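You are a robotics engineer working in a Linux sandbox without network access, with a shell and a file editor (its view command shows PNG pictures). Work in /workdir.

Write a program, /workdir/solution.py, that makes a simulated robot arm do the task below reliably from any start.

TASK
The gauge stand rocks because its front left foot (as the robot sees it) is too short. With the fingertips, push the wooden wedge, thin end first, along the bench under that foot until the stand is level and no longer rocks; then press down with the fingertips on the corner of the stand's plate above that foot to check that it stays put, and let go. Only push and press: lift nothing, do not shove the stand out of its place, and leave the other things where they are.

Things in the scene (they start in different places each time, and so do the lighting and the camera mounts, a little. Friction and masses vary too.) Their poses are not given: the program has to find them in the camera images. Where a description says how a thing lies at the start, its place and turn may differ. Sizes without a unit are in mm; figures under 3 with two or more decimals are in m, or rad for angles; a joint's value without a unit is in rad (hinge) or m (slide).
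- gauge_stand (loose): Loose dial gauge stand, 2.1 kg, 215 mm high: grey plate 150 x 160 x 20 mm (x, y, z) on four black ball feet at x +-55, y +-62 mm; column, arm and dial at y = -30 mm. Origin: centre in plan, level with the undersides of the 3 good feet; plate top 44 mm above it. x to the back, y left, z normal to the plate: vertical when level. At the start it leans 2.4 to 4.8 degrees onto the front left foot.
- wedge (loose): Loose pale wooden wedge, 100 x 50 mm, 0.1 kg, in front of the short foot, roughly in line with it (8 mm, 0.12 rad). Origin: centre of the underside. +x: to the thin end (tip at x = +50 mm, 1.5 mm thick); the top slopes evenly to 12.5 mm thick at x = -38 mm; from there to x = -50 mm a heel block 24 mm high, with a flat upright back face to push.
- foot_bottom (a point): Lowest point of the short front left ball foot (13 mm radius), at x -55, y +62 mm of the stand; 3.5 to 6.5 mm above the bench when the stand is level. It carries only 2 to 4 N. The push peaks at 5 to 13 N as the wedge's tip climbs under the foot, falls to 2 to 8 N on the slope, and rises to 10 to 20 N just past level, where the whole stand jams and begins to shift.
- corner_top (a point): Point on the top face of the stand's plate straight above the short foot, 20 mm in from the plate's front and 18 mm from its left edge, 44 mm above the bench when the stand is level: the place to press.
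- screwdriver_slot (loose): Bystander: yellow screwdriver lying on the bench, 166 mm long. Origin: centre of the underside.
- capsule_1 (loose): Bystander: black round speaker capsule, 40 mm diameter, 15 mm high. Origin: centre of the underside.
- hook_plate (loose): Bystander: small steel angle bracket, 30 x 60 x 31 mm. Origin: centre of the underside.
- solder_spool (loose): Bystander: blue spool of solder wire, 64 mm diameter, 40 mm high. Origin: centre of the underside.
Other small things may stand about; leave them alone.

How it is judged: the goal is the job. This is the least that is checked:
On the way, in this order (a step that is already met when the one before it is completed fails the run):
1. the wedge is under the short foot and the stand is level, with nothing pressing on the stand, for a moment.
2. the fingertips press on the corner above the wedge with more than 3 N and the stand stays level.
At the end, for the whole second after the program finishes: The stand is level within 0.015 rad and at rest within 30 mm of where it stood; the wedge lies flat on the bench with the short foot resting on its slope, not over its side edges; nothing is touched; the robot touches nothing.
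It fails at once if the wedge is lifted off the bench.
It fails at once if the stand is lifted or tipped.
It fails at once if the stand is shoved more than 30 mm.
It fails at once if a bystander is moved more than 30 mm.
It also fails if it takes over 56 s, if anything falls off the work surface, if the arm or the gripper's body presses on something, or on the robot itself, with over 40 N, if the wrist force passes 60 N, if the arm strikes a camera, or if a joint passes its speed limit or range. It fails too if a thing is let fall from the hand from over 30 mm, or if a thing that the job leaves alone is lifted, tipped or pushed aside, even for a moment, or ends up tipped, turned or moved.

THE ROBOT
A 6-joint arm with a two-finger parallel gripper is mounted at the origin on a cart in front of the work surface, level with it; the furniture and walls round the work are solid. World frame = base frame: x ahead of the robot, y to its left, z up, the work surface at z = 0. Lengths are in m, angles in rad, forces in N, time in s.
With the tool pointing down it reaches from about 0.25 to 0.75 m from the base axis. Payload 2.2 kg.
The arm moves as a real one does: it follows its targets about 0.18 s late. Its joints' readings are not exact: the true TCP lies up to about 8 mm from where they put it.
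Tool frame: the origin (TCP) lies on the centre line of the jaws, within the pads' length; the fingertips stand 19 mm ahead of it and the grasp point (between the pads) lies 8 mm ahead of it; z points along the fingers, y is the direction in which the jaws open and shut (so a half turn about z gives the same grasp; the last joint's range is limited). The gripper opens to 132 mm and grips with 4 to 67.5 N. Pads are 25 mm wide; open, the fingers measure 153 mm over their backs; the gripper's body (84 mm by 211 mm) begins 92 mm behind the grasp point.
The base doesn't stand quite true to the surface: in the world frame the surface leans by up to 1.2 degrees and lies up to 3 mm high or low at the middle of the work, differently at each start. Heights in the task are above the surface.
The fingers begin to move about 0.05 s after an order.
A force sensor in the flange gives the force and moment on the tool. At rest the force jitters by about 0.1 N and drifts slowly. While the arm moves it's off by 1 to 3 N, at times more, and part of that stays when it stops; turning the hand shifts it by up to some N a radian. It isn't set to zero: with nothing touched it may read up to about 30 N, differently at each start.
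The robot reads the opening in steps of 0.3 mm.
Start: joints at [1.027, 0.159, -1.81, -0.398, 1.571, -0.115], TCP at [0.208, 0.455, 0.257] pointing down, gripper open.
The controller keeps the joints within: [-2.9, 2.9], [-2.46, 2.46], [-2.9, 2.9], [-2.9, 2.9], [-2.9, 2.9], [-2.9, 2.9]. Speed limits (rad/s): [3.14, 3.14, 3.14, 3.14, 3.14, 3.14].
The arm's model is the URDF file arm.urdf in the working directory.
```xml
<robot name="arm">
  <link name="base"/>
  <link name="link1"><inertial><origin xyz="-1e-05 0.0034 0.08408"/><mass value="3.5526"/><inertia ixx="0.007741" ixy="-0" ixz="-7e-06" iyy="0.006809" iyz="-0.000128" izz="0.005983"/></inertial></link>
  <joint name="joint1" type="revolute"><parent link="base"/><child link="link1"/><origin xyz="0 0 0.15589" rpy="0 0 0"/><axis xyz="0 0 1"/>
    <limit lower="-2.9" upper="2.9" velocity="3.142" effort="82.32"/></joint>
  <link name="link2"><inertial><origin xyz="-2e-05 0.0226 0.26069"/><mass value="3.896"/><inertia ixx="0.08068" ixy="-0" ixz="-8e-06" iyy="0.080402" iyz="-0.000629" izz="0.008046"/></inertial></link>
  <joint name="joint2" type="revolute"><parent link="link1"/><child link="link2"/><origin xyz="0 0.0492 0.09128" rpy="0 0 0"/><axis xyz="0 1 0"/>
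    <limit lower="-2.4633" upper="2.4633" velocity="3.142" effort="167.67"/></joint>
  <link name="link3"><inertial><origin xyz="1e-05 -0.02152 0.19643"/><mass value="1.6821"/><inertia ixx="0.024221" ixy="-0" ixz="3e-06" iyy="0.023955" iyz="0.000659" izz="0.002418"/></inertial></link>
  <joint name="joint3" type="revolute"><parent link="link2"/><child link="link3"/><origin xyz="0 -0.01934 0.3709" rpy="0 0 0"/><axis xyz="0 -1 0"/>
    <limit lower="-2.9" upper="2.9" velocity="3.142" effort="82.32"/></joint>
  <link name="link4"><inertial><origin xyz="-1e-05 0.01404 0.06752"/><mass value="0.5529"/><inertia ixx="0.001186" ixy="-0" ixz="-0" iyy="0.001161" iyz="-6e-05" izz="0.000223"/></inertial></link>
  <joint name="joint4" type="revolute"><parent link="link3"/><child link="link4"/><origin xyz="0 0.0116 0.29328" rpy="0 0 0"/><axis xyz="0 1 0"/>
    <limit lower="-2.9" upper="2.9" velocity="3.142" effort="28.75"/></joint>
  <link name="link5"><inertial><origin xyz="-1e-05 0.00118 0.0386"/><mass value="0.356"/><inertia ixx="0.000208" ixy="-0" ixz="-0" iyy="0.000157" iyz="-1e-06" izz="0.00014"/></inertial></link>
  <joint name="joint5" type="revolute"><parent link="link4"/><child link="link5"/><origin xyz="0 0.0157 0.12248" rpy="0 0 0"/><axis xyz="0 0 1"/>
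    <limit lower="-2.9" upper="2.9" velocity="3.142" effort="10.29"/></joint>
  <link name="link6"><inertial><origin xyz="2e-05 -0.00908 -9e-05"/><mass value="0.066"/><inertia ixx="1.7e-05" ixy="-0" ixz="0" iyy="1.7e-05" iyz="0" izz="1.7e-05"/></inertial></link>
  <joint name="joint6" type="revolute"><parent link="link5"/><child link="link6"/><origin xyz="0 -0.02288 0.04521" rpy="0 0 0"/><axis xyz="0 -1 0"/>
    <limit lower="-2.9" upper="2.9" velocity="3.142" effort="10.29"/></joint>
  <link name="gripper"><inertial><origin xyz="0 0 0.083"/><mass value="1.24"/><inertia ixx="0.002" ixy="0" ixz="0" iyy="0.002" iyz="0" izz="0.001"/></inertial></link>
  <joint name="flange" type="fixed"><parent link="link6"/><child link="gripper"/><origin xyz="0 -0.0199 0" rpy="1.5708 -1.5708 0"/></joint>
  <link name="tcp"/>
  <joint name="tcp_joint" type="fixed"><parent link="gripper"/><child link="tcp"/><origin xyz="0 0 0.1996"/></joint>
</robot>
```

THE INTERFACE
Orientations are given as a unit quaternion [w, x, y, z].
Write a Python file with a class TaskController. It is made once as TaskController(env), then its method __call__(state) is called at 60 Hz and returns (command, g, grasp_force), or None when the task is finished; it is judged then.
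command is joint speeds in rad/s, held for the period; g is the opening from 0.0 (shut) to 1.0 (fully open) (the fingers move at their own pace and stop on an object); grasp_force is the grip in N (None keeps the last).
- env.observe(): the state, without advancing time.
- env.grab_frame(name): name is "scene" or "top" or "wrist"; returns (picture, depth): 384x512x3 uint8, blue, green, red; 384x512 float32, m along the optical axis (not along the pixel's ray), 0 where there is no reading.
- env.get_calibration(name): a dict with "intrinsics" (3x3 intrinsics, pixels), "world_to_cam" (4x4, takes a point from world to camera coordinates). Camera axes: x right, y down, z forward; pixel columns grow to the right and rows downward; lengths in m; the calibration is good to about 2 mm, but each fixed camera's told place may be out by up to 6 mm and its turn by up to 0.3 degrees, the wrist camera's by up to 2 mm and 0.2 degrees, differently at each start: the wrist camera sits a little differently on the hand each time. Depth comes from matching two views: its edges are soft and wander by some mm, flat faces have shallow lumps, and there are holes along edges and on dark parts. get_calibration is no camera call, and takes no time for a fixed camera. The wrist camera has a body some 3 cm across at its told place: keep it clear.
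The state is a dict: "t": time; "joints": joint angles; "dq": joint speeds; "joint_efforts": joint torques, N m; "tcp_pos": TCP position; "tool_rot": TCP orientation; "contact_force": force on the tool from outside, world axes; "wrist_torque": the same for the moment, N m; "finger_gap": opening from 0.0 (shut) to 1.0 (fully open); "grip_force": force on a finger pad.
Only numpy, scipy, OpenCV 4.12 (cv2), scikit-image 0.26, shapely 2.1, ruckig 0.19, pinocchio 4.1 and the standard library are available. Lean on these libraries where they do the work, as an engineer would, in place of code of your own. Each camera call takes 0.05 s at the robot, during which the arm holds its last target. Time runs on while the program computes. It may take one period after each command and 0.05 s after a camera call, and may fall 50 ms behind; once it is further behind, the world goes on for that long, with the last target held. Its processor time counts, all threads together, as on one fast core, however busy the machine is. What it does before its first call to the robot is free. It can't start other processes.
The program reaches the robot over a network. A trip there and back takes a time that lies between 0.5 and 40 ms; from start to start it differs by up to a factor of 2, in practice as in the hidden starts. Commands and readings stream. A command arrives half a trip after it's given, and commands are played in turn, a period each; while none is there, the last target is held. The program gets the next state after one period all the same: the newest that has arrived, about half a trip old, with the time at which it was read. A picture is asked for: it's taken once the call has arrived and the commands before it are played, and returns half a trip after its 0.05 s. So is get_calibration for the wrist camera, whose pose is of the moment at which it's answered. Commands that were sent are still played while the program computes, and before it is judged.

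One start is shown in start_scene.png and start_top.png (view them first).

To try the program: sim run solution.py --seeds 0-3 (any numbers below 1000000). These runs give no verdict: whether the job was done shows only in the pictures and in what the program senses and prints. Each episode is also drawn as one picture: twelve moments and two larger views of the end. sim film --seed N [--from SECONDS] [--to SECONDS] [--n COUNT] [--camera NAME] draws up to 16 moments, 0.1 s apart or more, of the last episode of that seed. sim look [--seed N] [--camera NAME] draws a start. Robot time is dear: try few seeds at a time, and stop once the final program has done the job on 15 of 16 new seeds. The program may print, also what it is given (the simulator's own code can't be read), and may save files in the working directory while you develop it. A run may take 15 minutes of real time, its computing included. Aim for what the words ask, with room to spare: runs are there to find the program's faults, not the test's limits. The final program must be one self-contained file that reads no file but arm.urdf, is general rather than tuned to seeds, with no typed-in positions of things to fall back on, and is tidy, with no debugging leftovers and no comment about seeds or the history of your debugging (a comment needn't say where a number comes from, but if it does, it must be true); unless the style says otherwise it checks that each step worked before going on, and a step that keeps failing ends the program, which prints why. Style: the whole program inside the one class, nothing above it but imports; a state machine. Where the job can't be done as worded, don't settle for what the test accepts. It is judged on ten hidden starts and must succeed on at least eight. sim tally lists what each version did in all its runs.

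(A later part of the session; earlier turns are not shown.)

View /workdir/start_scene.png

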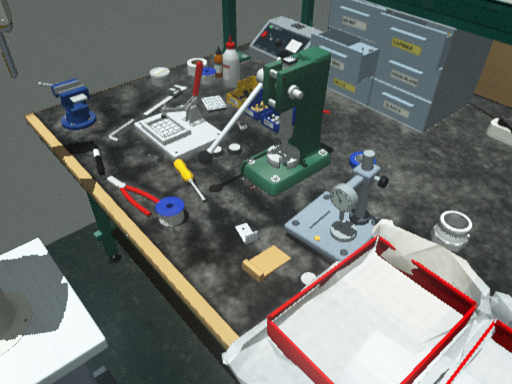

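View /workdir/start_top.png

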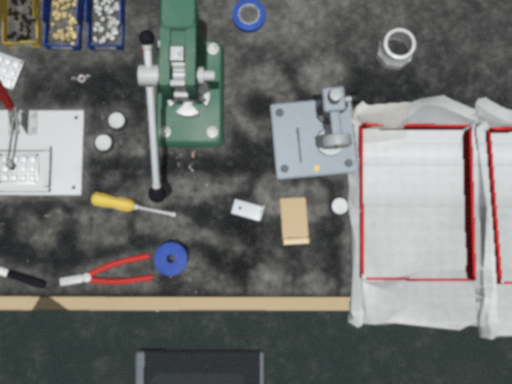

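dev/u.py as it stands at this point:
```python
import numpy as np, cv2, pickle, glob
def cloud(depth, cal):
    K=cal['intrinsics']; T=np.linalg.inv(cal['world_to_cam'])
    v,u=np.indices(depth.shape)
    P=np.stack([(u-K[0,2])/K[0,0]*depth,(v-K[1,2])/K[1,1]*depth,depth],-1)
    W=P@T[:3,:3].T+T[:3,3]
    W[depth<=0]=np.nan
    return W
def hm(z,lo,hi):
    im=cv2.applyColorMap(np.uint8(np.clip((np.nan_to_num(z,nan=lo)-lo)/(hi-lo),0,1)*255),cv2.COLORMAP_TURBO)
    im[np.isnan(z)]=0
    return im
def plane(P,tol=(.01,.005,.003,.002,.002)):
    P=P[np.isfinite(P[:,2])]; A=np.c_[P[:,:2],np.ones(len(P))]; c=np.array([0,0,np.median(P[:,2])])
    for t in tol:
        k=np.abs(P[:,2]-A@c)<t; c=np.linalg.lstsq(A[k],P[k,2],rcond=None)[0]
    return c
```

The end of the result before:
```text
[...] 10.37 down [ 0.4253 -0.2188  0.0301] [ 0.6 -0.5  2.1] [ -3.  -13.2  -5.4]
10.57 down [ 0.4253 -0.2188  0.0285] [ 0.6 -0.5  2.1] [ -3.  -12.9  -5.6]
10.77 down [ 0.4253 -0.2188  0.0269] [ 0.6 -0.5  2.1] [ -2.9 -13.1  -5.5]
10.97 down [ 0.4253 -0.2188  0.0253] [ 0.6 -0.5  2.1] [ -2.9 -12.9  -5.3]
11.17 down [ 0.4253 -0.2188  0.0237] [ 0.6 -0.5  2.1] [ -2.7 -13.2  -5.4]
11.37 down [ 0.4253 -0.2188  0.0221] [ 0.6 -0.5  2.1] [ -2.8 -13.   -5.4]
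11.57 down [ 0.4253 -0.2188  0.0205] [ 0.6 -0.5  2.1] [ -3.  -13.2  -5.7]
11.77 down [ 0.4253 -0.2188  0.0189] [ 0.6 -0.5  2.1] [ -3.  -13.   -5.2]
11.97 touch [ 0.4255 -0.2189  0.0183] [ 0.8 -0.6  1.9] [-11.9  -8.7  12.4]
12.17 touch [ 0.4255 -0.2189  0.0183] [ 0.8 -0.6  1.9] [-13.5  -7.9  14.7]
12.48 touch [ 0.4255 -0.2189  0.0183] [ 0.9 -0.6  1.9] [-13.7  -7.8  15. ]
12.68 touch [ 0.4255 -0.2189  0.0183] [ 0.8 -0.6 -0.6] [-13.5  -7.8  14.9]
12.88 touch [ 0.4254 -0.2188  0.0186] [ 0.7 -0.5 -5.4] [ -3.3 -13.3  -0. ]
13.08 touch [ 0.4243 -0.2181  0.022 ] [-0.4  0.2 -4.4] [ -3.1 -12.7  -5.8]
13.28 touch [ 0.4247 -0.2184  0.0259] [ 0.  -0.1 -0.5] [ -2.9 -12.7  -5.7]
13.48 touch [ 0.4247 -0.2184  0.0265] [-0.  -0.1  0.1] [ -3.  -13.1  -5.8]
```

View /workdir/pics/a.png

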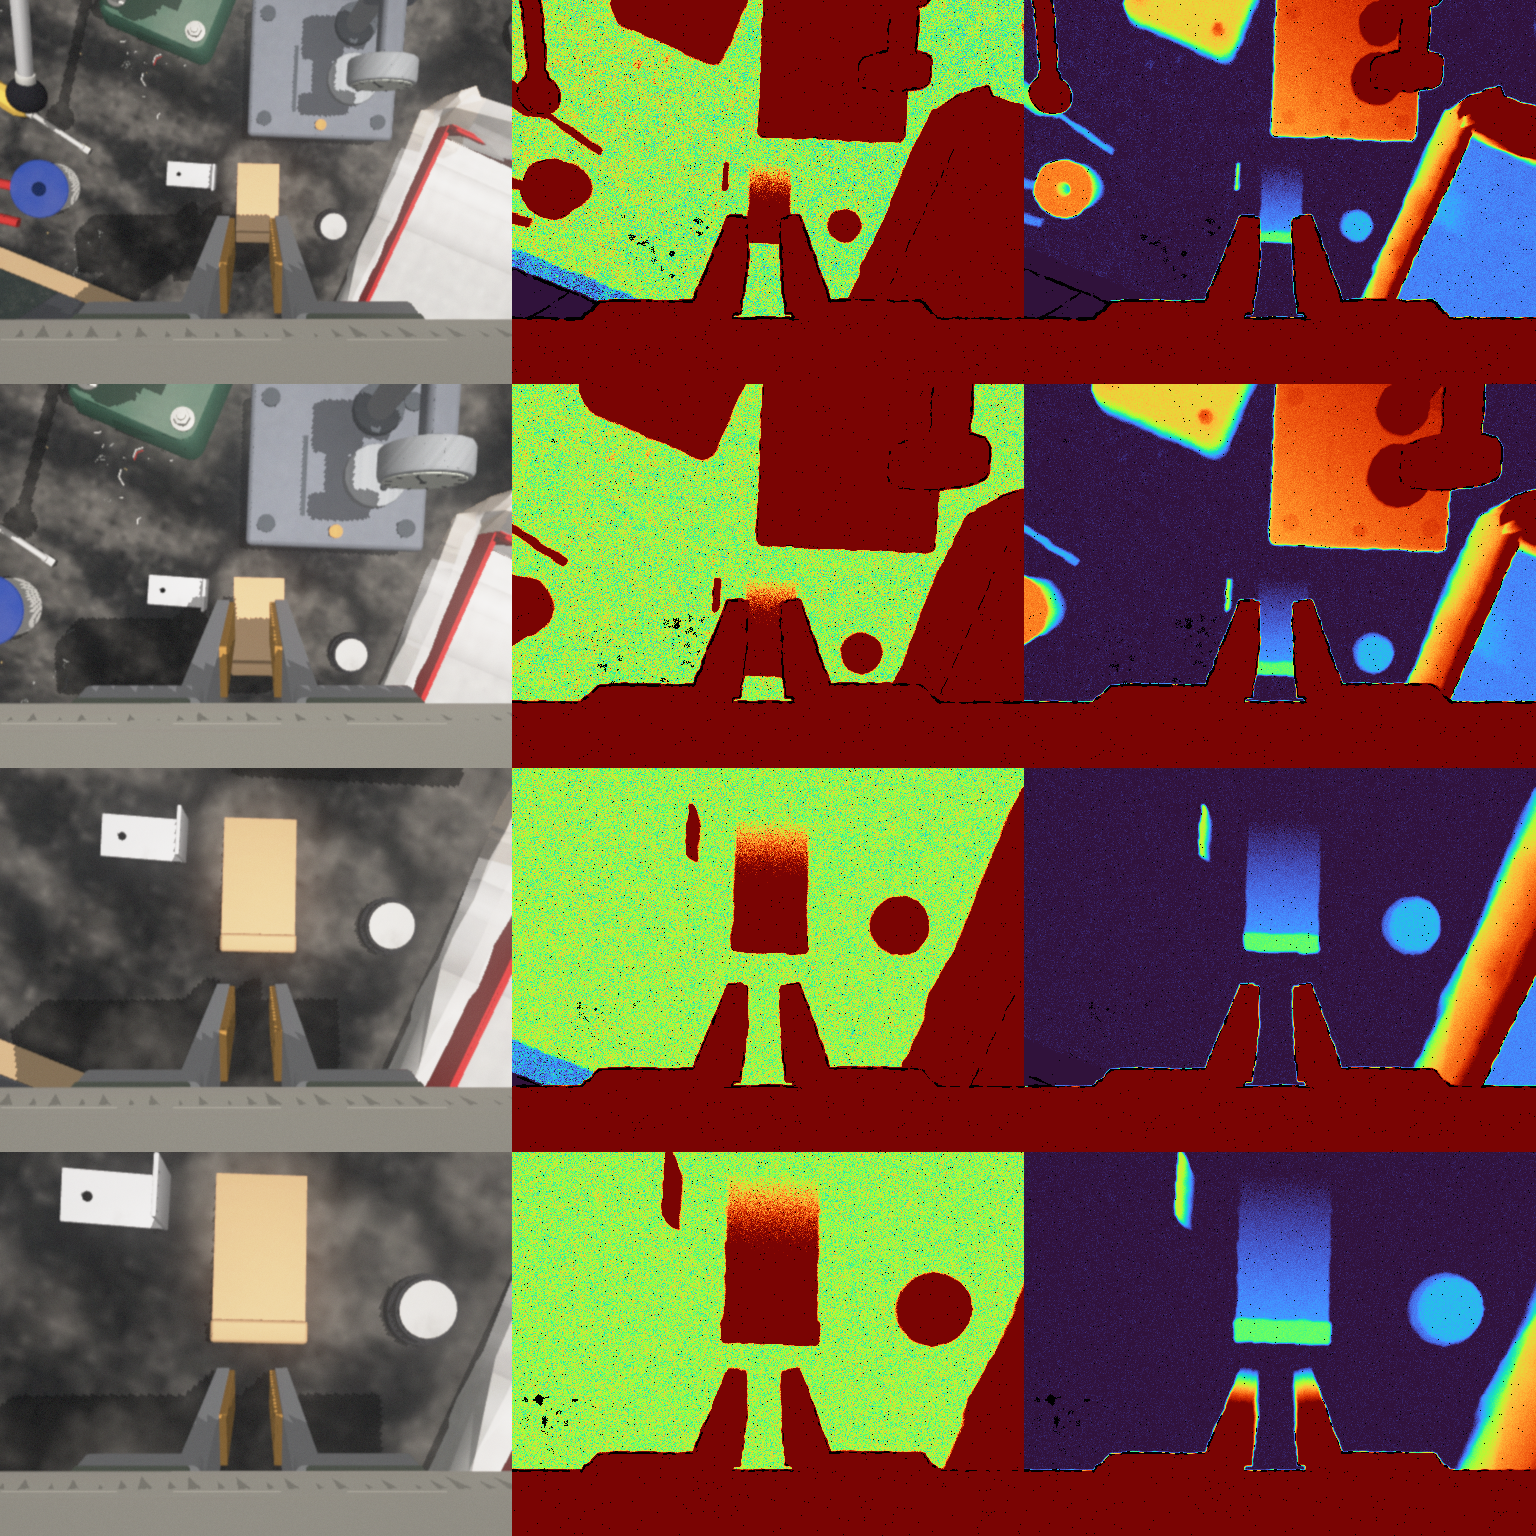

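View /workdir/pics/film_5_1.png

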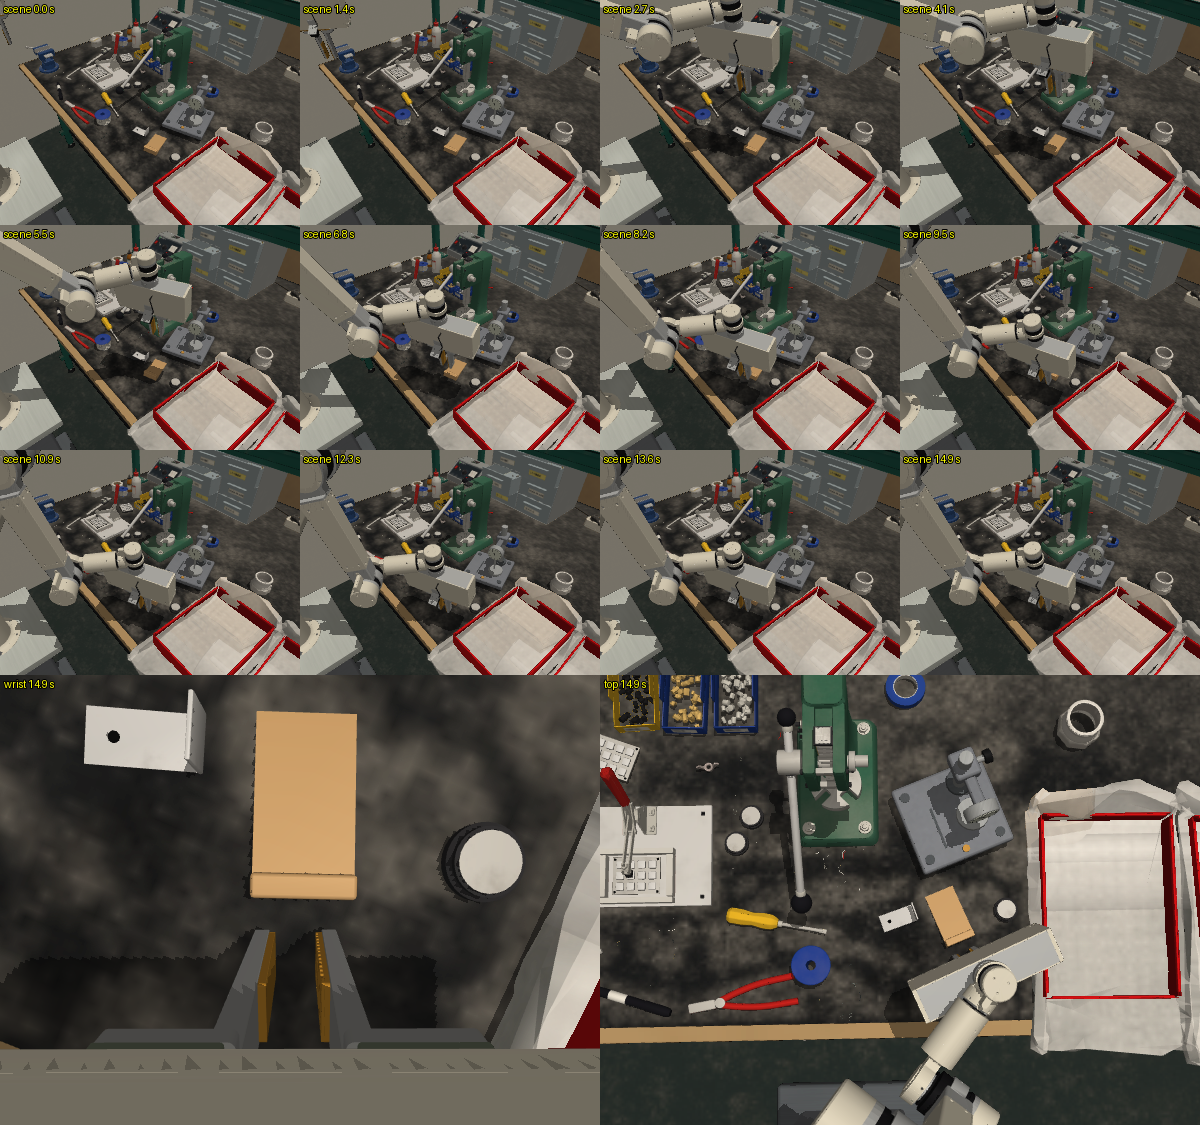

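```bash
cd /workdir/dev; cat > v2.py <<'E'
from u import *
from scipy.spatial.transform import Rotation as R
d=pickle.load(open('../data/p1_13790358.pkl','rb'))
fr=[f for f in d['frames'] if f[0]=='wrist']
n,im,dp,cal,st,tag=fr[3]
W=cloud(dp,cal); q=st['tool_rot']; Rm=R.from_quat(q[[1,2,3,0]]).as_matrix()
T=((W-st['tcp_pos'])@Rm).reshape(-1,3)*1e3; T=T[np.isfinite(T[:,0])]
for z in range(24,-90,-4):
    k=(np.abs(T[:,2]-z)<2)&(np.abs(T[:,0])<25)&(T[:,1]>0)&(T[:,1]<60)
    if k.sum()>5: print(z,k.sum(),np.percentile(T[k,0],[5,50,90]).round(1),np.percentile(T[k,1],[2,98]).round(1))
def scat(P,i,j,s=3,c=(400,400)):
    I=np.zeros((800,800),np.uint8); u=(P[:,i]*s+c[0]).astype(int); v=(c[1]-P[:,j]*s).astype(int); k=(u>=0)&(u<800)&(v>=0)&(v<800); I[v[k],u[k]]=255
    I=cv2.cvtColor(I,8)
    for g in range(-300,301,50):
        cv2.line(I,(int(c[0]+g*s),0),(int(c[0]+g*s),799),(0,0,160 if g else 255)); cv2.line(I,(0,int(c[1]-g*s)),(799,int(c[1]-g*s)),(0,0,160 if g else 255))
    return I
S=[]
for n,im,dp,cal,st,tag in fr[:3]+[f for f in d['frames'] if f[0]!='wrist'][:1]:
    W=cloud(dp,cal).reshape(-1,3); W=W[np.isfinite(W[:,0])]
    c=plane(W[(np.abs(W[:,2])<.02)&(W[:,0]>.4)]); W[:,2]-=W[:,:2]@c[:2]+c[2]
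    k=(np.hypot(W[:,0]-.67,W[:,1]+.19)<.09)&(W[:,2]>.03)&(W[:,2]<.05); p=plane(W[k],(.006,.003,.002,.001,.001)); 
    a=.37; Rz=R.from_euler('z',a).as_matrix(); g=p[:2]@Rz[:2,:2]
    print(n,p,g, 'along diag',g@[55,62]/82.9,'across',g@[62,-55]/82.9)
    S.append((W-[.667,-.19,0])@Rz*1e3)
A=np.vstack(S[:3]); A=A[(A[:,2]>25)&(np.abs(A[:,1])<90)&(np.abs(A[:,0])<100)]
B=S[3]; B=B[B[:,2]>110]
cv2.imwrite('../pics/a.png',np.vstack([np.hstack([scat(A,0,2,3,(400,750)),scat(A,1,2,3,(400,750))]),np.hstack([scat(A,0,1),scat(B,0,1,1.5)])]))
E
python v2.py
```

View /workdir/pics/a.png

```text
24 28 [-13.9   2.4   8. ] [ 8.5 26.6]
20 19 [-16.9  -0.4   8.5] [ 8.4 21.9]
16 20 [-19.    9.2  10.3] [ 8.3 24. ]
12 40 [-11.1   9.8  10.8] [ 8.6 18.6]
8 53 [-11.1  10.   10.8] [ 8.5 18. ]
4 54 [-2.6  9.9 10.9] [ 8.3 20.5]
0 69 [-16.    9.9  10.9] [ 8.2 28.5]
-4 76 [-12.   10.   10.9] [ 8.5 21.2]
-8 88 [-9.   9.8 10.8] [ 8.3 22.4]
-12 72 [-2.  10.1 10.6] [ 8.3 19.1]
-16 92 [-0.5 10.  10.6] [ 8.4 20.5]
-20 80 [-5.8 10.1 10.6] [ 8.3 36.6]
-24 113 [-11.4  10.   10.6] [ 8.2 23.4]
-28 104 [-11.7  10.1  10.7] [ 8.1 23.9]
-32 115 [-12.8  10.   10.6] [ 7.8 23.7]
-36 129 [-7.3 10.3 10.7] [ 7.9 21.6]
-40 239 [-12.    6.1  10.8] [ 7.9 19.7]
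-44 381 [-10.1   2.6  10.6] [ 8.6 19.5]
-48 149 [-6.7 10.2 10.7] [11.  20.6]
-52 143 [-4.8 10.2 10.7] [11.  19.8]
-56 167 [-2.6 10.2 10.6] [11.1 23.7]
-60 162 [-0.7 10.3 10.7] [11.1 28.4]
-64 179 [ 1.9 10.3 10.7] [11.1 26.1]
-68 168 [ 3.7 10.2 10.8] [11.1 26.8]
-72 163 [ 6.2 10.5 11. ] [11.1 48.9]
-76 90 [ 6.  10.9 12.8] [10.7 56.8]
-80 57 [ 8.7 13.2 14.9] [11.3 50.9]
-84 74 [11.3 16.7 17.4] [11.  51.2]
-88 615 [17.3 18.3 18.7] [11.6 43.4]
wrist [ 0.05852745 -0.0110998   0.00022717] [ 0.05055288 -0.03151307] along diag 0.009971025432294804 across 0.05871528930582053
wrist [ 0.05911129 -0.0112876  -0.00020502] [ 0.05102931 -0.03189929] along diag 0.009998260183027656 across 0.059327841551663034
wrist [ 0.04943527 -0.01912949  0.00474993] [ 0.03917234 -0.03571151] along diag -0.0007193607756064228 across 0.052989359897948916
top [ 0.04526099 -0.01449237  0.00632885] [ 0.03695739 -0.0298787 ] along diag 0.0021734274027000932 across 0.04746305203562322
```

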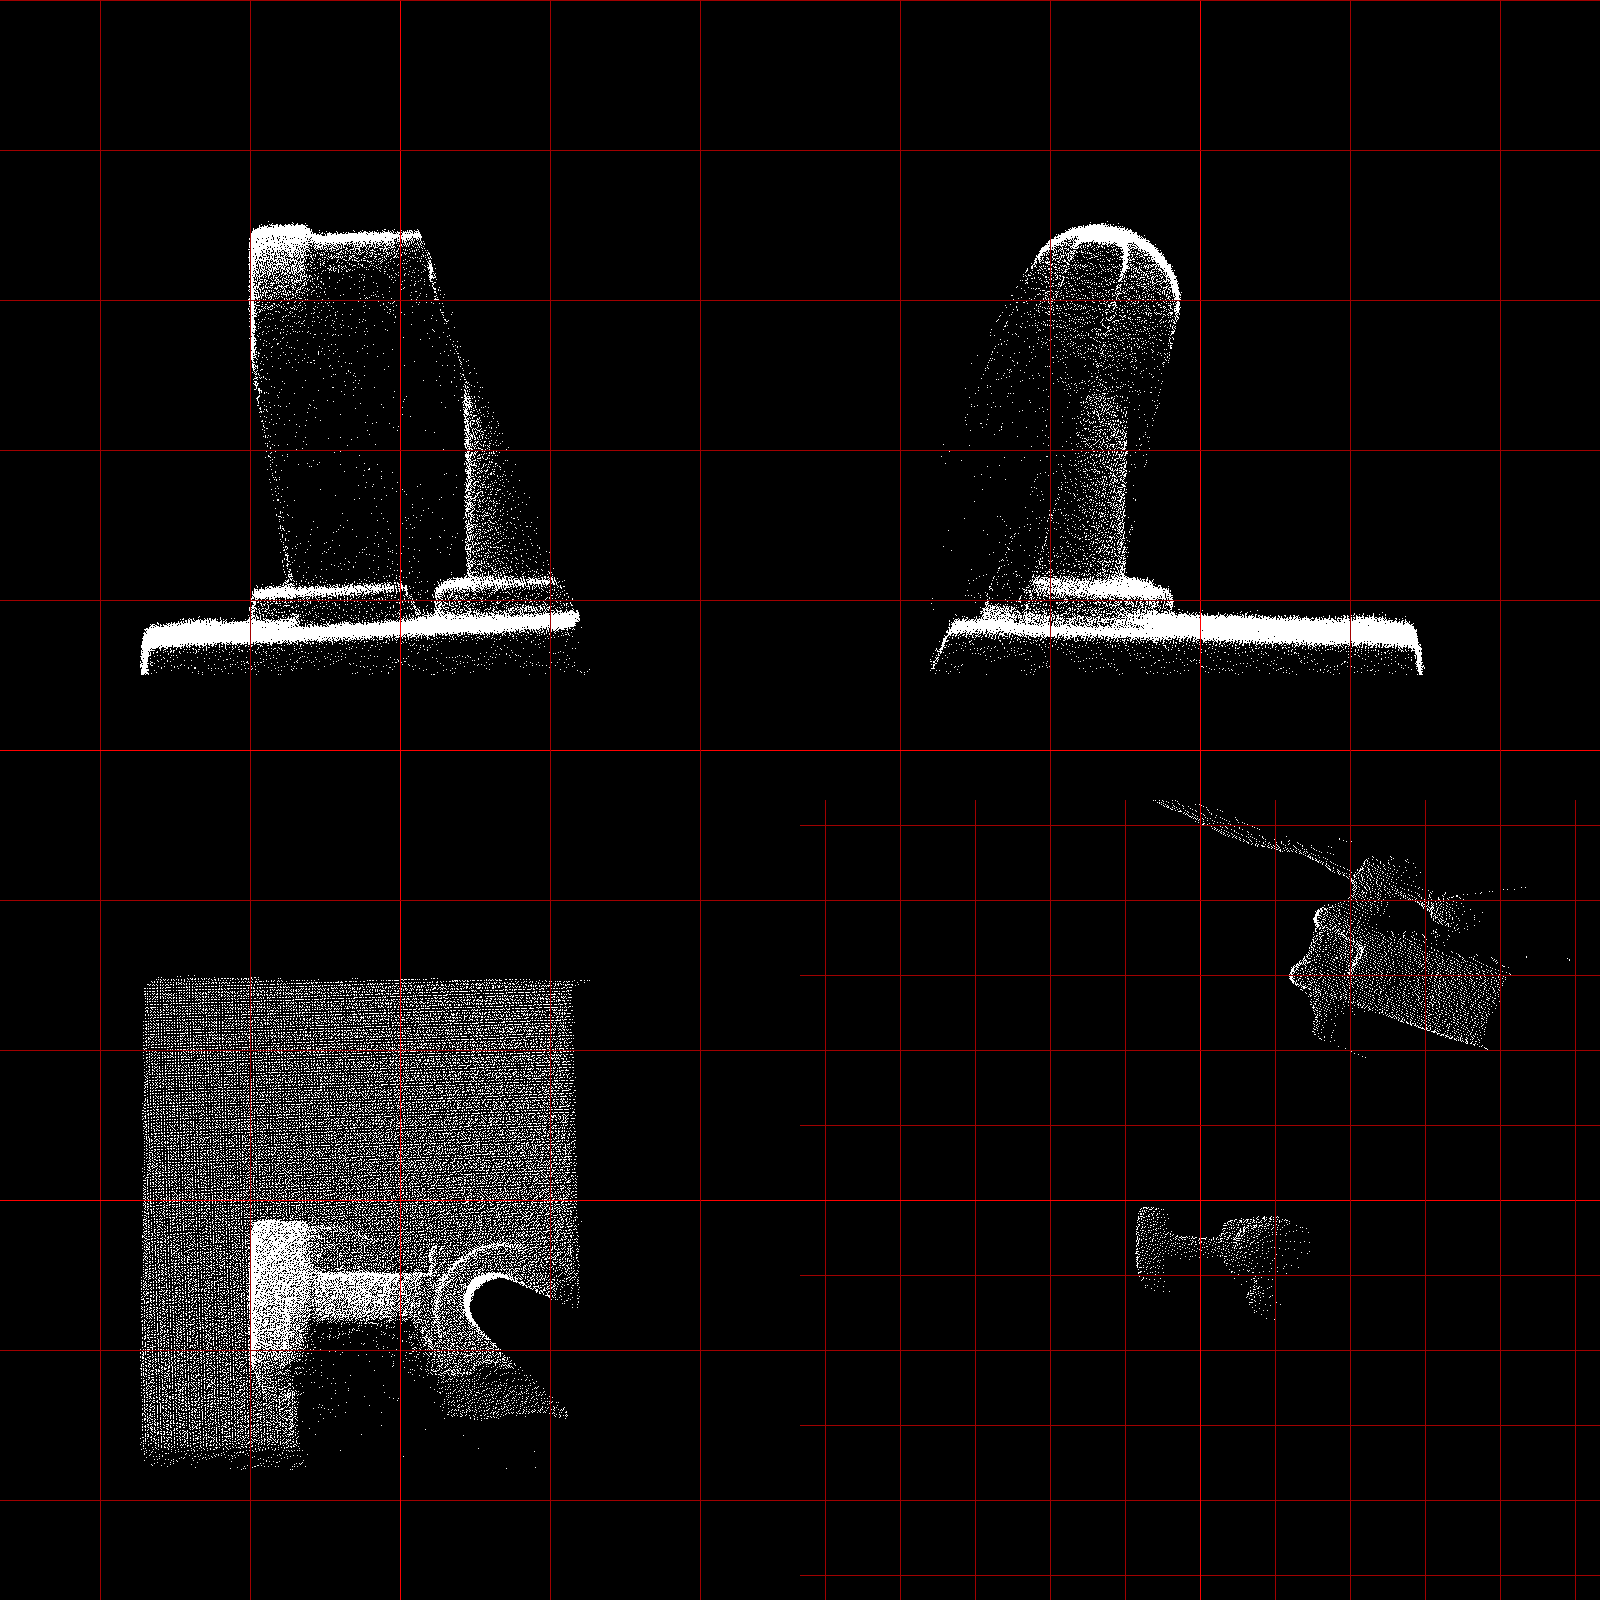

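```bash
cd /workdir; cat > solution.py <<'E'
import cv2
import numpy as np
import pinocchio as pin
from scipy import ndimage
from scipy.optimize import least_squares
from skimage.filters import threshold_otsu


class TaskController:
    """Wedges the short foot of the gauge stand level, then presses on that corner as a check.

    State machine (a state is a generator: it yields joint targets and returns the next state):

        survey -> inspect -> line_up -> push -> inspect -> press -> inspect -> end

    `inspect` measures the stand and the wedge with the wrist camera and decides what comes next.
    A Fault raised in any state leads to `give_up`. Poses are in the bench frame, whose z = 0
    plane is the measured surface of the bench.
    """

    class Fault(Exception):
        """A step did not work and can't be tried again."""

    DT = 1 / 60
    MAX_JOINT_SPEED = 2.0
    UP = np.array([0.0, 0.0, 1.0])

    # Stand, in a frame at the centre of the plate's top face.
    PLATE_HALF = np.array([0.075, 0.080])
    PLATE_HEIGHT = 0.044
    CORNER = np.array([-0.055, 0.062, 0.0])
    COLUMN_Y = -0.030
    FOOT_DEPTH = 0.026              # centre of the short ball foot below the plate's top, roughly
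    ROCK_DIRECTION = np.array([62.0, -55.0]) / np.hypot(62.0, 55.0)     # across the rocking axis
    ROCK_LEVER = 2 * 0.055 * 0.062 / np.hypot(0.055, 0.062)             # short foot to that axis

    # Wedge.
    WEDGE_HALF = np.array([0.050, 0.025])
    WEDGE_TIP = 0.0015
    WEDGE_SLOPE = 0.011 / 0.088
    HEEL_HEIGHT = 0.024

    # Hand, in the tool frame.
    FULL_GAP = 0.132
    TIP_AHEAD = 0.019
    TIP_HALF_WIDTH = 0.0125
    BODY_CENTRE = np.array([0.0, 0.0, -0.142])
    BODY_HALF = np.array([0.042, 0.1055, 0.058])
    CAMERA_RADIUS = 0.025

    # How the job is done.
    VIEW_SPOT = np.array([-0.125, 0.050, 0.0])      # in the stand's frame
    VIEW_HEIGHT = 0.185
    VIEW_LEAN = 0.30
    PUSH_GAP = 0.022                # two fingertips apart on the heel keep the wedge straight
    PUSH_LEAN = 0.12                # tips lead, so the heel is pushed low down
    PUSH_HEIGHT = 0.010
    PUSH_STANDOFF = 0.014
    PUSH_SPEED = 0.014
    CREEP_SPEED = 0.004
    PUSH_LIMIT = 24.0
    PRESS_FORCE = 8.0
    LEVEL_TOLERANCE = 0.008
    MIN_CLEARANCE = 0.008
    MAX_PUSHES = 3
    MAX_PRESSES = 2
    LAST_PUSH_TIME = 30.0
    LAST_PRESS_TIME = 43.0

    def __init__(self, env):
        self.env = env
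        self.model = pin.buildModelFromUrdf("arm.urdf")
        self.data = self.model.createData()
        self.tcp_frame = self.model.getFrameId("tcp")
        self.now = None             # latest reading
        self.forces = []            # all force readings
        self.target = None          # joint target as commanded so far
        self.gap = self.FULL_GAP
        self.bench = pin.SE3.Identity()
        self.stand = self.wedge = None
        self.tilt = self.sag = None
        self.obstacles = None       # tall things, as points in the stand's frame
        self.camera_in_tool = None
        self.pushes = self.presses = 0
        self.pressed = False
        self.running = self.survey()

    def __call__(self, state):
        self.now = state
        self.forces.append(np.array(state["contact_force"]))
        if self.target is None:
            self.target = np.array(state["joints"], float)
        while self.running is not None:
            try:
                goal = next(self.running)
            except StopIteration as finished:
                self.running = finished.value() if finished.value else None
            except self.Fault as fault:
                print(f"Stopped at {state['t']:.1f} s: {fault}")
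                self.running = self.give_up()
            else:
                speed = (goal - self.target) / self.DT
                speed /= max(1.0, np.abs(speed).max() / self.MAX_JOINT_SPEED)
                self.target = self.target + speed * self.DT
                return speed, self.gap / self.FULL_GAP, 20.0
        return None

    # ------------------------------------------------------------------ states

    def survey(self):
        """Find the bench, the stand and the tall things round it with the top camera."""
        yield from self.hold(0.1)
        camera = pin.SE3(np.array(self.env.get_calibration("wrist")["world_to_cam"])).inverse()
        self.camera_in_tool = self.tool_pose().actInv(camera.translation)
        yield from self.measure(self.read_top_view)
        return self.inspect

    def inspect(self):
        """Look at the stand and the wedge from above and decide what is left to do."""
        self.gap = 0.8 * self.FULL_GAP
        yield from self.move(self.view_pose(), speed=0.30)
        yield from self.hold(0.45)
        yield from self.measure(self.read_stand_view)
        along, across = self.foot_on_wedge()
        print(f"{self.now['t']:.1f} s: tilt {self.tilt:.4f} rad, foot {along * 1e3:.0f} mm past "
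              f"the wedge's tip and {across * 1e3:.0f} mm off its centre line")
        seated = along > 0.005
        if seated and abs(across) > self.WEDGE_HALF[1] - 0.004:
            raise self.Fault("the foot is at the wedge's side edge")
        if seated and self.tilt < self.LEVEL_TOLERANCE:
            if self.pressed:
                print("Done: the stand is level on the wedge and stayed put under the press.")
                return None
            if self.presses >= self.MAX_PRESSES or self.now["t"] > self.LAST_PRESS_TIME:
                raise self.Fault("the stand is level, but the press on its corner did not work")
            return self.press
        if self.sag <= 0:
            raise self.Fault("the stand leans away from the short foot; pushing can't mend that")
        if self.pushes >= self.MAX_PUSHES or self.now["t"] > self.LAST_PUSH_TIME:
            raise self.Fault(f"the stand is still not level after {self.pushes} push(es)")
        self.pressed = False
        return self.line_up

    def line_up(self):
        """Bring the fingertips down behind the heel, aimed at the short foot."""
        self.gap = self.PUSH_GAP
        hover = self.shifted(self.push_start(), 0.045 * self.UP)
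        stroke_end = self.shifted(self.push_start(), self.push_direction() * self.push_length())
        if self.path_clearance([self.commanded_pose(), hover, stroke_end]) < self.MIN_CLEARANCE:
            raise self.Fault("there is no room for the hand behind the wedge")
        yield from self.move(hover, speed=0.15)
        yield from self.hold(0.45)
        yield from self.measure(self.read_wedge_view)
        yield from self.move(self.push_start(), speed=0.045, guard=8.0)
        yield from self.hold(0.35)
        return self.push

    def push(self):
        """Drive the wedge in until the rising force says that the fourth foot has landed."""
        self.pushes += 1
        start, direction, length = self.commanded_pose(), self.push_direction(), self.push_length()
        origin = self.push_start().translation
        zero = self.force(12)
        sent = speed = 0.0
        while True:
            to_go = length - (self.tool_pose().translation - origin) @ direction
            push = (zero - self.force(4)) @ direction
            self.note = (to_go, push)
            if push > self.PUSH_LIMIT or to_go < -0.008:
                break
            wanted = self.PUSH_SPEED if to_go > 0.014 else self.CREEP_SPEED
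            speed += np.clip(wanted - speed, -0.05 * self.DT, 0.05 * self.DT)
            sent += speed * self.DT
            yield self.solve(self.shifted(start, sent * direction))
        clear = self.shifted(self.commanded_pose(), -0.012 * direction)
        yield from self.move(clear, speed=0.03, guard=np.inf)
        yield from self.move(self.shifted(clear, 0.05 * self.UP), speed=0.10)
        return self.inspect

    def press(self):
        """Press on the corner above the wedge with the shut fingertips, then let go."""
        self.presses += 1
        self.gap = 0.0
        above, contact = self.plan_press()
        yield from self.move(above, speed=0.15)
        near = self.shifted(contact, 0.006 * self.UP)
        yield from self.move(near, speed=0.05, guard=8.0)
        yield from self.hold(0.35)
        zero = self.force(12)
        depth = held = 0.0
        touch_height = None
        deadline = self.now["t"] + 6.0
        while held < 1.0 and depth < 0.014 and self.now["t"] < deadline:
            load = (self.force(3) - zero)[2]
            height = self.tool_pose().translation[2]
            self.note = (height - contact.translation[2], load)
            if touch_height is None and load > 2.0:
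                touch_height = height
            held = held + self.DT if load > 0.65 * self.PRESS_FORCE else 0.0
            if touch_height is None:
                depth += 0.003 * self.DT
            else:
                depth += np.clip(0.0002 * (self.PRESS_FORCE - load), -0.003, 0.003) * self.DT
            yield self.solve(self.shifted(near, -depth * self.UP))
        if held >= 1.0:
            give = touch_height - height
            print(f"{self.now['t']:.1f} s: pressed with {load:.1f} N, corner gave {give * 1e3:.2f} mm")
            self.pressed = give < 0.001
        yield from self.move(above, speed=0.06, guard=np.inf)
        return self.inspect

    def give_up(self):
        """Lift the hand off whatever it may be touching and end."""
        pose = self.commanded_pose()
        if pose.translation[2] < 0.12:
            away = -0.008 * pose.rotation[:, 0] + 0.04 * self.UP
            yield from self.move(self.shifted(pose, away), speed=0.05, guard=np.inf)
        yield from self.hold(0.3)

    # ---------------------------------------------------------------- planning

    def foot(self):
        """Place in plan of the short foot."""
        return self.stand.act(self.CORNER - self.FOOT_DEPTH * self.UP) * [1, 1, 0]

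    def heel(self):
        """Middle of the lower edge of the wedge's back face."""
        return self.wedge.act(np.array([-self.WEDGE_HALF[0], 0.0, 0.0]))

    def foot_on_wedge(self):
        """How far the foot is past the wedge's tip, and how far off its centre line."""
        x, y, _ = self.wedge.actInv(self.foot())
        return self.WEDGE_HALF[0] - x, y

    def push_direction(self):
        """Towards the foot while the wedge is free; along the wedge once it bears the foot."""
        if self.foot_on_wedge()[0] > 0:
            return self.wedge.rotation[:, 0].copy()
        line = self.foot() - self.heel()
        return line / np.linalg.norm(line)

    def push_length(self):
        """Travel from the start of the push at which the stand is expected to be level."""
        rise = self.ROCK_LEVER * self.sag
        if self.foot_on_wedge()[0] > 0:
            return self.PUSH_STANDOFF + rise / self.WEDGE_SLOPE
        to_foot = np.linalg.norm(self.foot() - self.heel()) - 2 * self.WEDGE_HALF[0]
        return self.PUSH_STANDOFF + to_foot + (rise - self.WEDGE_TIP) / self.WEDGE_SLOPE

    def push_start(self):
        direction = self.push_direction()
        spot = self.heel() - self.PUSH_STANDOFF * direction + self.PUSH_HEIGHT * self.UP
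        return self.hand_pose(spot, np.arctan2(direction[1], direction[0]), self.PUSH_LEAN,
                              [self.TIP_HALF_WIDTH, 0.0, self.TIP_AHEAD])

    def view_pose(self):
        spot = self.stand.act(self.VIEW_SPOT)
        spot[2] = self.VIEW_HEIGHT
        return self.hand_pose(spot, self.yaw(self.stand), self.VIEW_LEAN, [0.0, 0.0, 0.0])

    def plan_press(self):
        """Poses above and on the corner, turned and leaned to clear the dial and its neighbours."""
        corner, here = self.stand.act(self.CORNER), self.commanded_pose()
        options = []
        for lean in (0.1, 0.25, 0.4):
            for turn in np.arange(-1.2, 0.3, 0.2):
                contact = self.hand_pose(corner, self.yaw(self.stand) + turn, lean,
                                         [-0.6 * self.TIP_HALF_WIDTH, 0.0, self.TIP_AHEAD])
                above = self.shifted(contact, -0.04 * contact.rotation[:, 2])
                room = self.path_clearance([here, above, contact])
                score = min(room, 0.03) - 0.004 * abs(turn) - 0.01 * lean
                options.append((score, room, above, contact))
        _, room, above, contact = max(options, key=lambda option: option[0])
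        if room < self.MIN_CLEARANCE:
            raise self.Fault("there is no room for the hand over the corner")
        return above, contact

    def path_clearance(self, poses):
        """Least distance of the gripper's body and the wrist camera from the tall things."""
        stand = self.flat_pose(*self.stand.translation[:2], self.yaw(self.stand))
        least = np.inf
        for first, second in zip(poses, poses[1:]):
            for share in (0.25, 0.5, 0.75, 1.0):
                points = self.local(stand.actInv(self.blend(first, second, share)), self.obstacles)
                outside = np.maximum(np.abs(points - self.BODY_CENTRE) - self.BODY_HALF, 0.0)
                body = np.linalg.norm(outside, axis=1).min()
                camera = np.linalg.norm(points - self.camera_in_tool, axis=1).min()
                least = min(least, body, camera - self.CAMERA_RADIUS)
        return least

    # -------------------------------------------------------------- perception

    def measure(self, read):
        """Run a camera reading, taking a new picture if it fails."""
        for tries_left in (2, 1, 0):
            try:
                read()
            except self.Fault:
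                if not tries_left:
                    raise
                yield from self.hold(0.1)
            else:
                yield from self.hold(0.1)
                return

    def read_top_view(self):
        _, points, _ = self.picture("top")
        heights, low, cell = self.height_map(points)
        self.stand = self.search_stand(heights, low, cell)
        rows, columns = np.nonzero(heights > 0.07)
        tops = np.c_[low + cell * (np.c_[rows, columns] + 0.5), heights[rows, columns]]
        tops = self.local(self.stand, tops)
        tops = tops[np.hypot(tops[:, 0] + 0.1, tops[:, 1] - 0.06) < 0.25]
        # What lies under a top can't be seen, so it counts as solid.
        solid = np.vstack([tops - drop * self.UP for drop in np.arange(0.0, 0.3, 0.02)])
        solid = solid[solid[:, 2] > 0.07]
        self.obstacles = np.unique(np.round(solid / 0.006), axis=0) * 0.006

    def read_stand_view(self):
        image, points, eye = self.picture("wrist")
        self.locate_plate(points, eye)
        self.wedge = self.locate_wedge(image, points, eye)

    def read_wedge_view(self):
        """Measure the wedge again from close by, in nearly the posture of the push."""
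        wedge = self.locate_wedge(*self.picture("wrist"))
        shift = wedge.translation - self.wedge.translation
        if np.linalg.norm(shift) > 0.008:
            raise self.Fault("the two views of the wedge disagree")
        self.stand, self.wedge = self.shifted(self.stand, shift), wedge

    def picture(self, camera):
        """Refit the bench frame; return the image, its pixels' 3D points and the camera's place."""
        image, depth = self.env.grab_frame(camera)
        calibration = self.env.get_calibration(camera)
        to_camera = pin.SE3(np.array(calibration["world_to_cam"]))
        v, u = np.indices(depth.shape)
        rays = np.dstack([u, v, np.ones_like(u)]) @ np.linalg.inv(calibration["intrinsics"]).T
        seen = rays * np.where(depth > 0, depth, np.nan)[..., None]

        sample = self.local(to_camera * self.bench, seen[::3, ::3].reshape(-1, 3))
        sample = sample[np.abs(sample[:, 2]) < 0.025]
        if self.stand is not None:
            sample = sample[np.linalg.norm(sample - self.foot(), axis=1) < 0.22]
        plane = self.fit_plane(sample, 0.012, 0.004 if camera == "top" else 0.0015, "bench")
        self.bench = self.bench * pin.SE3(self.plane_rotation(plane), plane[2] * self.UP)
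        bench_in_camera = to_camera * self.bench
        return image, self.local(bench_in_camera, seen), bench_in_camera.inverse().translation

    @staticmethod
    def height_map(points):
        """Greatest height in each cell of a grid over the arm's reach; -1 where nothing is seen."""
        low, cell, shape = np.array([0.2, -0.6]), 0.004, (175, 300)
        points = points[np.isfinite(points[..., 2])]
        index = np.floor((points[:, :2] - low) / cell).astype(int)
        inside = ((index >= 0) & (index < shape)).all(axis=1)
        heights = np.full(shape, -1.0)
        np.maximum.at(heights, tuple(index[inside].T), points[inside, 2])
        return heights, low, cell

    def search_stand(self, heights, low, cell):
        """Match a model of the stand (plate, tall parts, free bench round it) to the height map."""
        layers = [np.abs(heights - self.PLATE_HEIGHT) < 0.012, heights > 0.10,
                  np.abs(heights) < 0.025]
        grid = np.dstack(np.mgrid[-34:35, -34:35, 0:1][..., 0]) * cell
        best = (-np.inf, None)
        for yaw in np.arange(-0.8, 0.81, 0.05):
            x, y, _ = np.moveaxis(self.local(self.flat_pose(0, 0, yaw), grid), 2, 0)
            outside = np.maximum(np.abs(x) - self.PLATE_HALF[0], np.abs(y) - self.PLATE_HALF[1])
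            masks = [(outside < 0) & ((y > 0.005) | (x < -0.05)),
                     (np.abs(y - self.COLUMN_Y) < 0.008) & (np.abs(x - 0.01) < 0.04),
                     (outside > 0.002) & (outside < 0.018) & (y > -0.02)]
            score = sum(weight * cv2.filter2D(np.float32(layer), -1, np.float32(mask / mask.sum()))
                        for weight, layer, mask in zip((0.45, 0.15, 0.4), layers, masks))
            if score.max() > best[0]:
                spot = low + cell * (np.array(np.unravel_index(score.argmax(), score.shape)) + 0.5)
                best = (score.max(), self.flat_pose(*spot, yaw))
        if best[0] < 0.75:
            raise self.Fault("the stand was not found")
        return best[1]

    def locate_plate(self, points, eye):
        """Refine the stand's pose from the plate's top face, and measure its tilt."""
        guess = np.r_[self.stand.translation[:2], self.yaw(self.stand)]
        for margin in (0.018, 0.008):
            x, y, z = np.moveaxis(self.local(self.flat_pose(*guess), points), 2, 0)
            outside = np.maximum(np.abs(x) - self.PLATE_HALF[0], np.abs(y) - self.PLATE_HALF[1])
            bare = (outside < -margin) & ((y > 0.005) | (x < -0.05))
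            bare &= np.abs(z - self.PLATE_HEIGHT) < 0.012
            plane = self.fit_plane(points[bare], 0.008, 0.0012, "stand's plate")
            face = points[..., :2] @ plane[:2] + plane[2]
            mask = (outside < 0.03) & (np.abs(z - face) < 0.004)
            edge = self.outline(mask, points, face, eye, "stand's plate")
            guess = self.fit_rectangle(edge, self.PLATE_HALF, guess, "stand's plate")
        flat = self.flat_pose(*guess)
        height = guess[:2] @ plane[:2] + plane[2]
        self.stand = pin.SE3(self.plane_rotation(plane) @ flat.rotation, np.r_[guess[:2], height])
        self.tilt = np.linalg.norm(plane[:2])
        self.sag = plane[:2] @ flat.rotation[:2, :2] @ self.ROCK_DIRECTION

    def locate_wedge(self, image, points, eye):
        """Find the wood-coloured patch in front of the short foot and fit the wedge to it."""
        stand_yaw = self.yaw(self.stand)
        frame = self.flat_pose(*self.foot()[:2], stand_yaw)
        x, y, z = np.moveaxis(self.local(frame, points), 2, 0)
        region = (x > -0.2) & (x < 0.0) & (np.abs(y) < 0.06) & (z < self.HEEL_HEIGHT + 0.005)
        if region.sum() < 1000:
            raise self.Fault("the bench in front of the short foot is not in view")
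        blue, _, red = np.moveaxis(np.float32(image), 2, 0)
        warmth = (red - blue) / (red + 60.0)
        wood = self.largest_patch(region & (warmth > threshold_otsu(warmth[region])), "wedge")
        heel = wood & (z > self.HEEL_HEIGHT - 0.004)
        if heel.sum() < 50:
            raise self.Fault("the wedge's heel was not found")
        # Depth is soft at edges, so the outline takes its height from the pixels next to it.
        tops = ndimage.maximum_filter(np.where(wood, np.nan_to_num(z), 0.0), 5)
        edge = self.outline(wood, points, tops, eye, "wedge")
        turn = np.radians(cv2.minAreaRect(np.float32(edge))[2]) - stand_yaw
        yaw = stand_yaw + (turn + np.pi / 4) % (np.pi / 2) - np.pi / 4
        centre = points[heel][:, :2].mean(axis=0) + 0.044 * np.array([np.cos(yaw), np.sin(yaw)])
        return self.flat_pose(*self.fit_rectangle(edge, self.WEDGE_HALF, np.r_[centre, yaw], "wedge"))

    def largest_patch(self, mask, name):
        labels, count = ndimage.label(mask)
        if not count:
            raise self.Fault(f"the {name} was not found")
        return ndimage.binary_fill_holes(labels == np.bincount(labels[mask]).argmax())

    def outline(self, mask, points, heights, eye, name):
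        """Plan positions of the border of the mask's largest patch, at the given heights."""
        patch = self.largest_patch(mask, name)
        border = patch & ~ndimage.binary_erosion(patch, border_value=1) & np.isfinite(points[..., 2])
        rays = points[border] - eye
        return eye[:2] + rays[:, :2] * ((heights[border] - eye[2]) / rays[:, 2])[:, None]

    def fit_plane(self, points, loose, tight, name):
        """Coefficients of z = a x + b y + c, fitted within a narrowing band."""
        if len(points) < 300:
            raise self.Fault(f"too little of the {name} is in view")
        design = np.c_[points[:, :2], np.ones(len(points))]
        plane = np.array([0.0, 0.0, np.median(points[:, 2])])
        for band in np.geomspace(loose, tight, 6):
            near = np.abs(points[:, 2] - design @ plane) < band
            plane = np.linalg.lstsq(design[near], points[near, 2], rcond=None)[0]
        if near.mean() < 0.4:
            raise self.Fault(f"no flat face was found for the {name}")
        return plane

    def fit_rectangle(self, edge, half, guess, name):
        """Fit (x, y, yaw) of a rectangle of known size to an outline that may be partly hidden."""
        edge = np.c_[edge, np.zeros(len(edge))]

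        def distances(pose):
            return (np.abs(self.local(self.flat_pose(*pose), edge)[:, :2]) - half).max(axis=1)

        for scale in (0.005, 0.0012):
            fit = least_squares(distances, guess, loss="cauchy", f_scale=scale,
                                x_scale=[1.0, 1.0, 15.0])
            guess = fit.x
        if np.mean(np.abs(fit.fun) < 0.0025) < 0.35:
            raise self.Fault(f"the outline found does not match the {name}")
        return guess

    # ------------------------------------------------------------------ motion

    def hold(self, seconds):
        for _ in range(round(seconds / self.DT)):
            yield self.target

    def move(self, goal, speed, guard=15.0):
        """Minimum-jerk straight move at a mean speed; a force change over `guard` is a fault."""
        start, zero = self.commanded_pose(), self.force(6)
        distance = np.linalg.norm(goal.translation - start.translation)
        angle = np.linalg.norm(pin.log3(start.rotation.T @ goal.rotation))
        seconds = max(distance / speed, 2.2 * np.sqrt(distance), angle / 0.7, 0.3)
        for u in np.linspace(0.0, 1.0, round(seconds / self.DT) + 1)[1:]:
            if np.linalg.norm(self.force(4) - zero) > guard:
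                raise self.Fault("the hand met something on its way")
            yield self.solve(self.blend(start, goal, u ** 3 * (10 - 15 * u + 6 * u * u)))

    def solve(self, pose):
        """Joint angles for a TCP pose, by Newton steps from the present target."""
        goal, joints = self.bench * pose, self.target
        for _ in range(20):
            error = pin.log6(self.forward(joints).actInv(goal)).vector
            if np.abs(error).max() < 1e-6:
                break
            jacobian = pin.computeFrameJacobian(self.model, self.data, joints, self.tcp_frame)
            joints = joints + np.linalg.lstsq(jacobian, error, rcond=1e-3)[0]
        if np.abs(error).max() > 1e-4 or (np.abs(joints) > self.model.upperPositionLimit - 0.05).any():
            raise self.Fault("a pose is out of the arm's reach")
        return joints

    def forward(self, joints):
        pin.framesForwardKinematics(self.model, self.data, joints)
        return self.data.oMf[self.tcp_frame].copy()

    def commanded_pose(self):
        return self.bench.actInv(self.forward(self.target))

    def tool_pose(self):
        return self.bench.actInv(self.forward(np.array(self.now["joints"], float)))

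    def force(self, samples):
        return self.bench.rotation.T @ np.mean(self.forces[-samples:], axis=0)

    # ---------------------------------------------------------------- geometry

    @staticmethod
    def hand_pose(spot, yaw, lean, tool_point):
        """Hand pointing down, leaning back from the direction `yaw`, with `tool_point` at `spot`."""
        rotation = pin.rpy.rpyToMatrix(np.pi, -lean, float(yaw))
        return pin.SE3(rotation, spot - rotation @ tool_point)

    @staticmethod
    def flat_pose(x, y, yaw):
        return pin.SE3(pin.rpy.rpyToMatrix(0.0, 0.0, float(yaw)), np.array([x, y, 0.0]))

    @staticmethod
    def plane_rotation(plane):
        """Smallest rotation that takes the z axis to the plane's normal."""
        return pin.exp3(np.array([plane[1], -plane[0], 0.0]))

    @staticmethod
    def yaw(pose):
        return np.arctan2(pose.rotation[1, 0], pose.rotation[0, 0])

    @staticmethod
    def shifted(pose, offset):
        return pin.SE3(pose.rotation, pose.translation + offset)

    @staticmethod
    def blend(first, second, share):
        turn = pin.exp3(share * pin.log3(first.rotation.T @ second.rotation))
        return pin.SE3(first.rotation @ turn,
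                       first.translation + share * (second.translation - first.translation))

    @staticmethod
    def local(pose, points):
        """Points expressed in the frame `pose`."""
        return (points - pose.translation) @ pose.rotation
E
cat > dev/off.py <<'E'
import sys,os,time; sys.path.insert(0,'/workdir/dev'); sys.path.insert(0,'/workdir'); os.chdir('/workdir')
from u import *
from solution import *
class Env:
    def grab_frame(s,n): return s.f[0]
    def get_calibration(s,n): return s.f[1]
def show(c): print(c.stand.translation.round(4),round(c.yaw(c.stand),3))
for f in sorted(glob.glob('data/p0*')):
    d=pickle.load(open(f,'rb')); e=Env(); e.f=d['top']; c=TaskController(e); t=time.time(); c.read_top_view(); show(c); print(time.time()-t,len(c.obstacles))
d=pickle.load(open('data/p1_13790358.pkl','rb')); c=TaskController(e)
fr=[((f[1],f[2]),f[3]) for f in d['frames'] if f[0]!='scene']
e.f=fr[0]; c.read_top_view(); show(c)
for e.f in fr[1:4]:
    t=time.time()
    try: c.read_stand_view()
    except c.Fault as x: print(x); 
    show(c); print(c.tilt,c.sag,time.time()-t)
    if c.wedge: print(c.wedge.translation,c.yaw(c.wedge),c.foot_on_wedge())
for e.f in fr[4:]:
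    w=c.locate_wedge(*c.picture('wrist')); print(w.translation,c.yaw(w))
E
python dev/off.py
```

```text
[ 0.662 -0.19   0.   ] 0.35
0.27840209007263184 4507
[ 0.678 -0.218  0.   ] 0.0
0.2707226276397705 5861
[ 0.586 -0.186  0.   ] -0.2
0.26740384101867676 4246
[ 0.662 -0.194  0.   ] 0.35
[ 0.6601 -0.2009  0.0414] 0.366
0.053042589874664925 0.05301561242789497 0.07251477241516113
[ 0.49810253 -0.19167784  0.        ] 0.3890254102402653 (np.float64(-0.043893932250780573), np.float64(-0.007785056142747271))
[ 0.6602 -0.201   0.0413] 0.362
0.052635183852097325 0.05262851576661221 0.07056283950805664
[ 0.49825907 -0.19157811  0.        ] 0.38774200143776855 (np.float64(-0.04408902607297714), np.float64(-0.007573117929471351))
[ 0.6599 -0.2007  0.0412] 0.36
0.051556693113945756 0.05155345814699113 0.07669401168823242
[ 0.49943499 -0.19312673  0.        ] 0.4374609587368119 (np.float64(-0.043241929638592635), np.float64(-0.00974531683356953))
[ 0.49789755 -0.19124838  0.        ] 0.37742020465113413
[ 0.49840757 -0.19121649  0.        ] 0.3769166085902596
```

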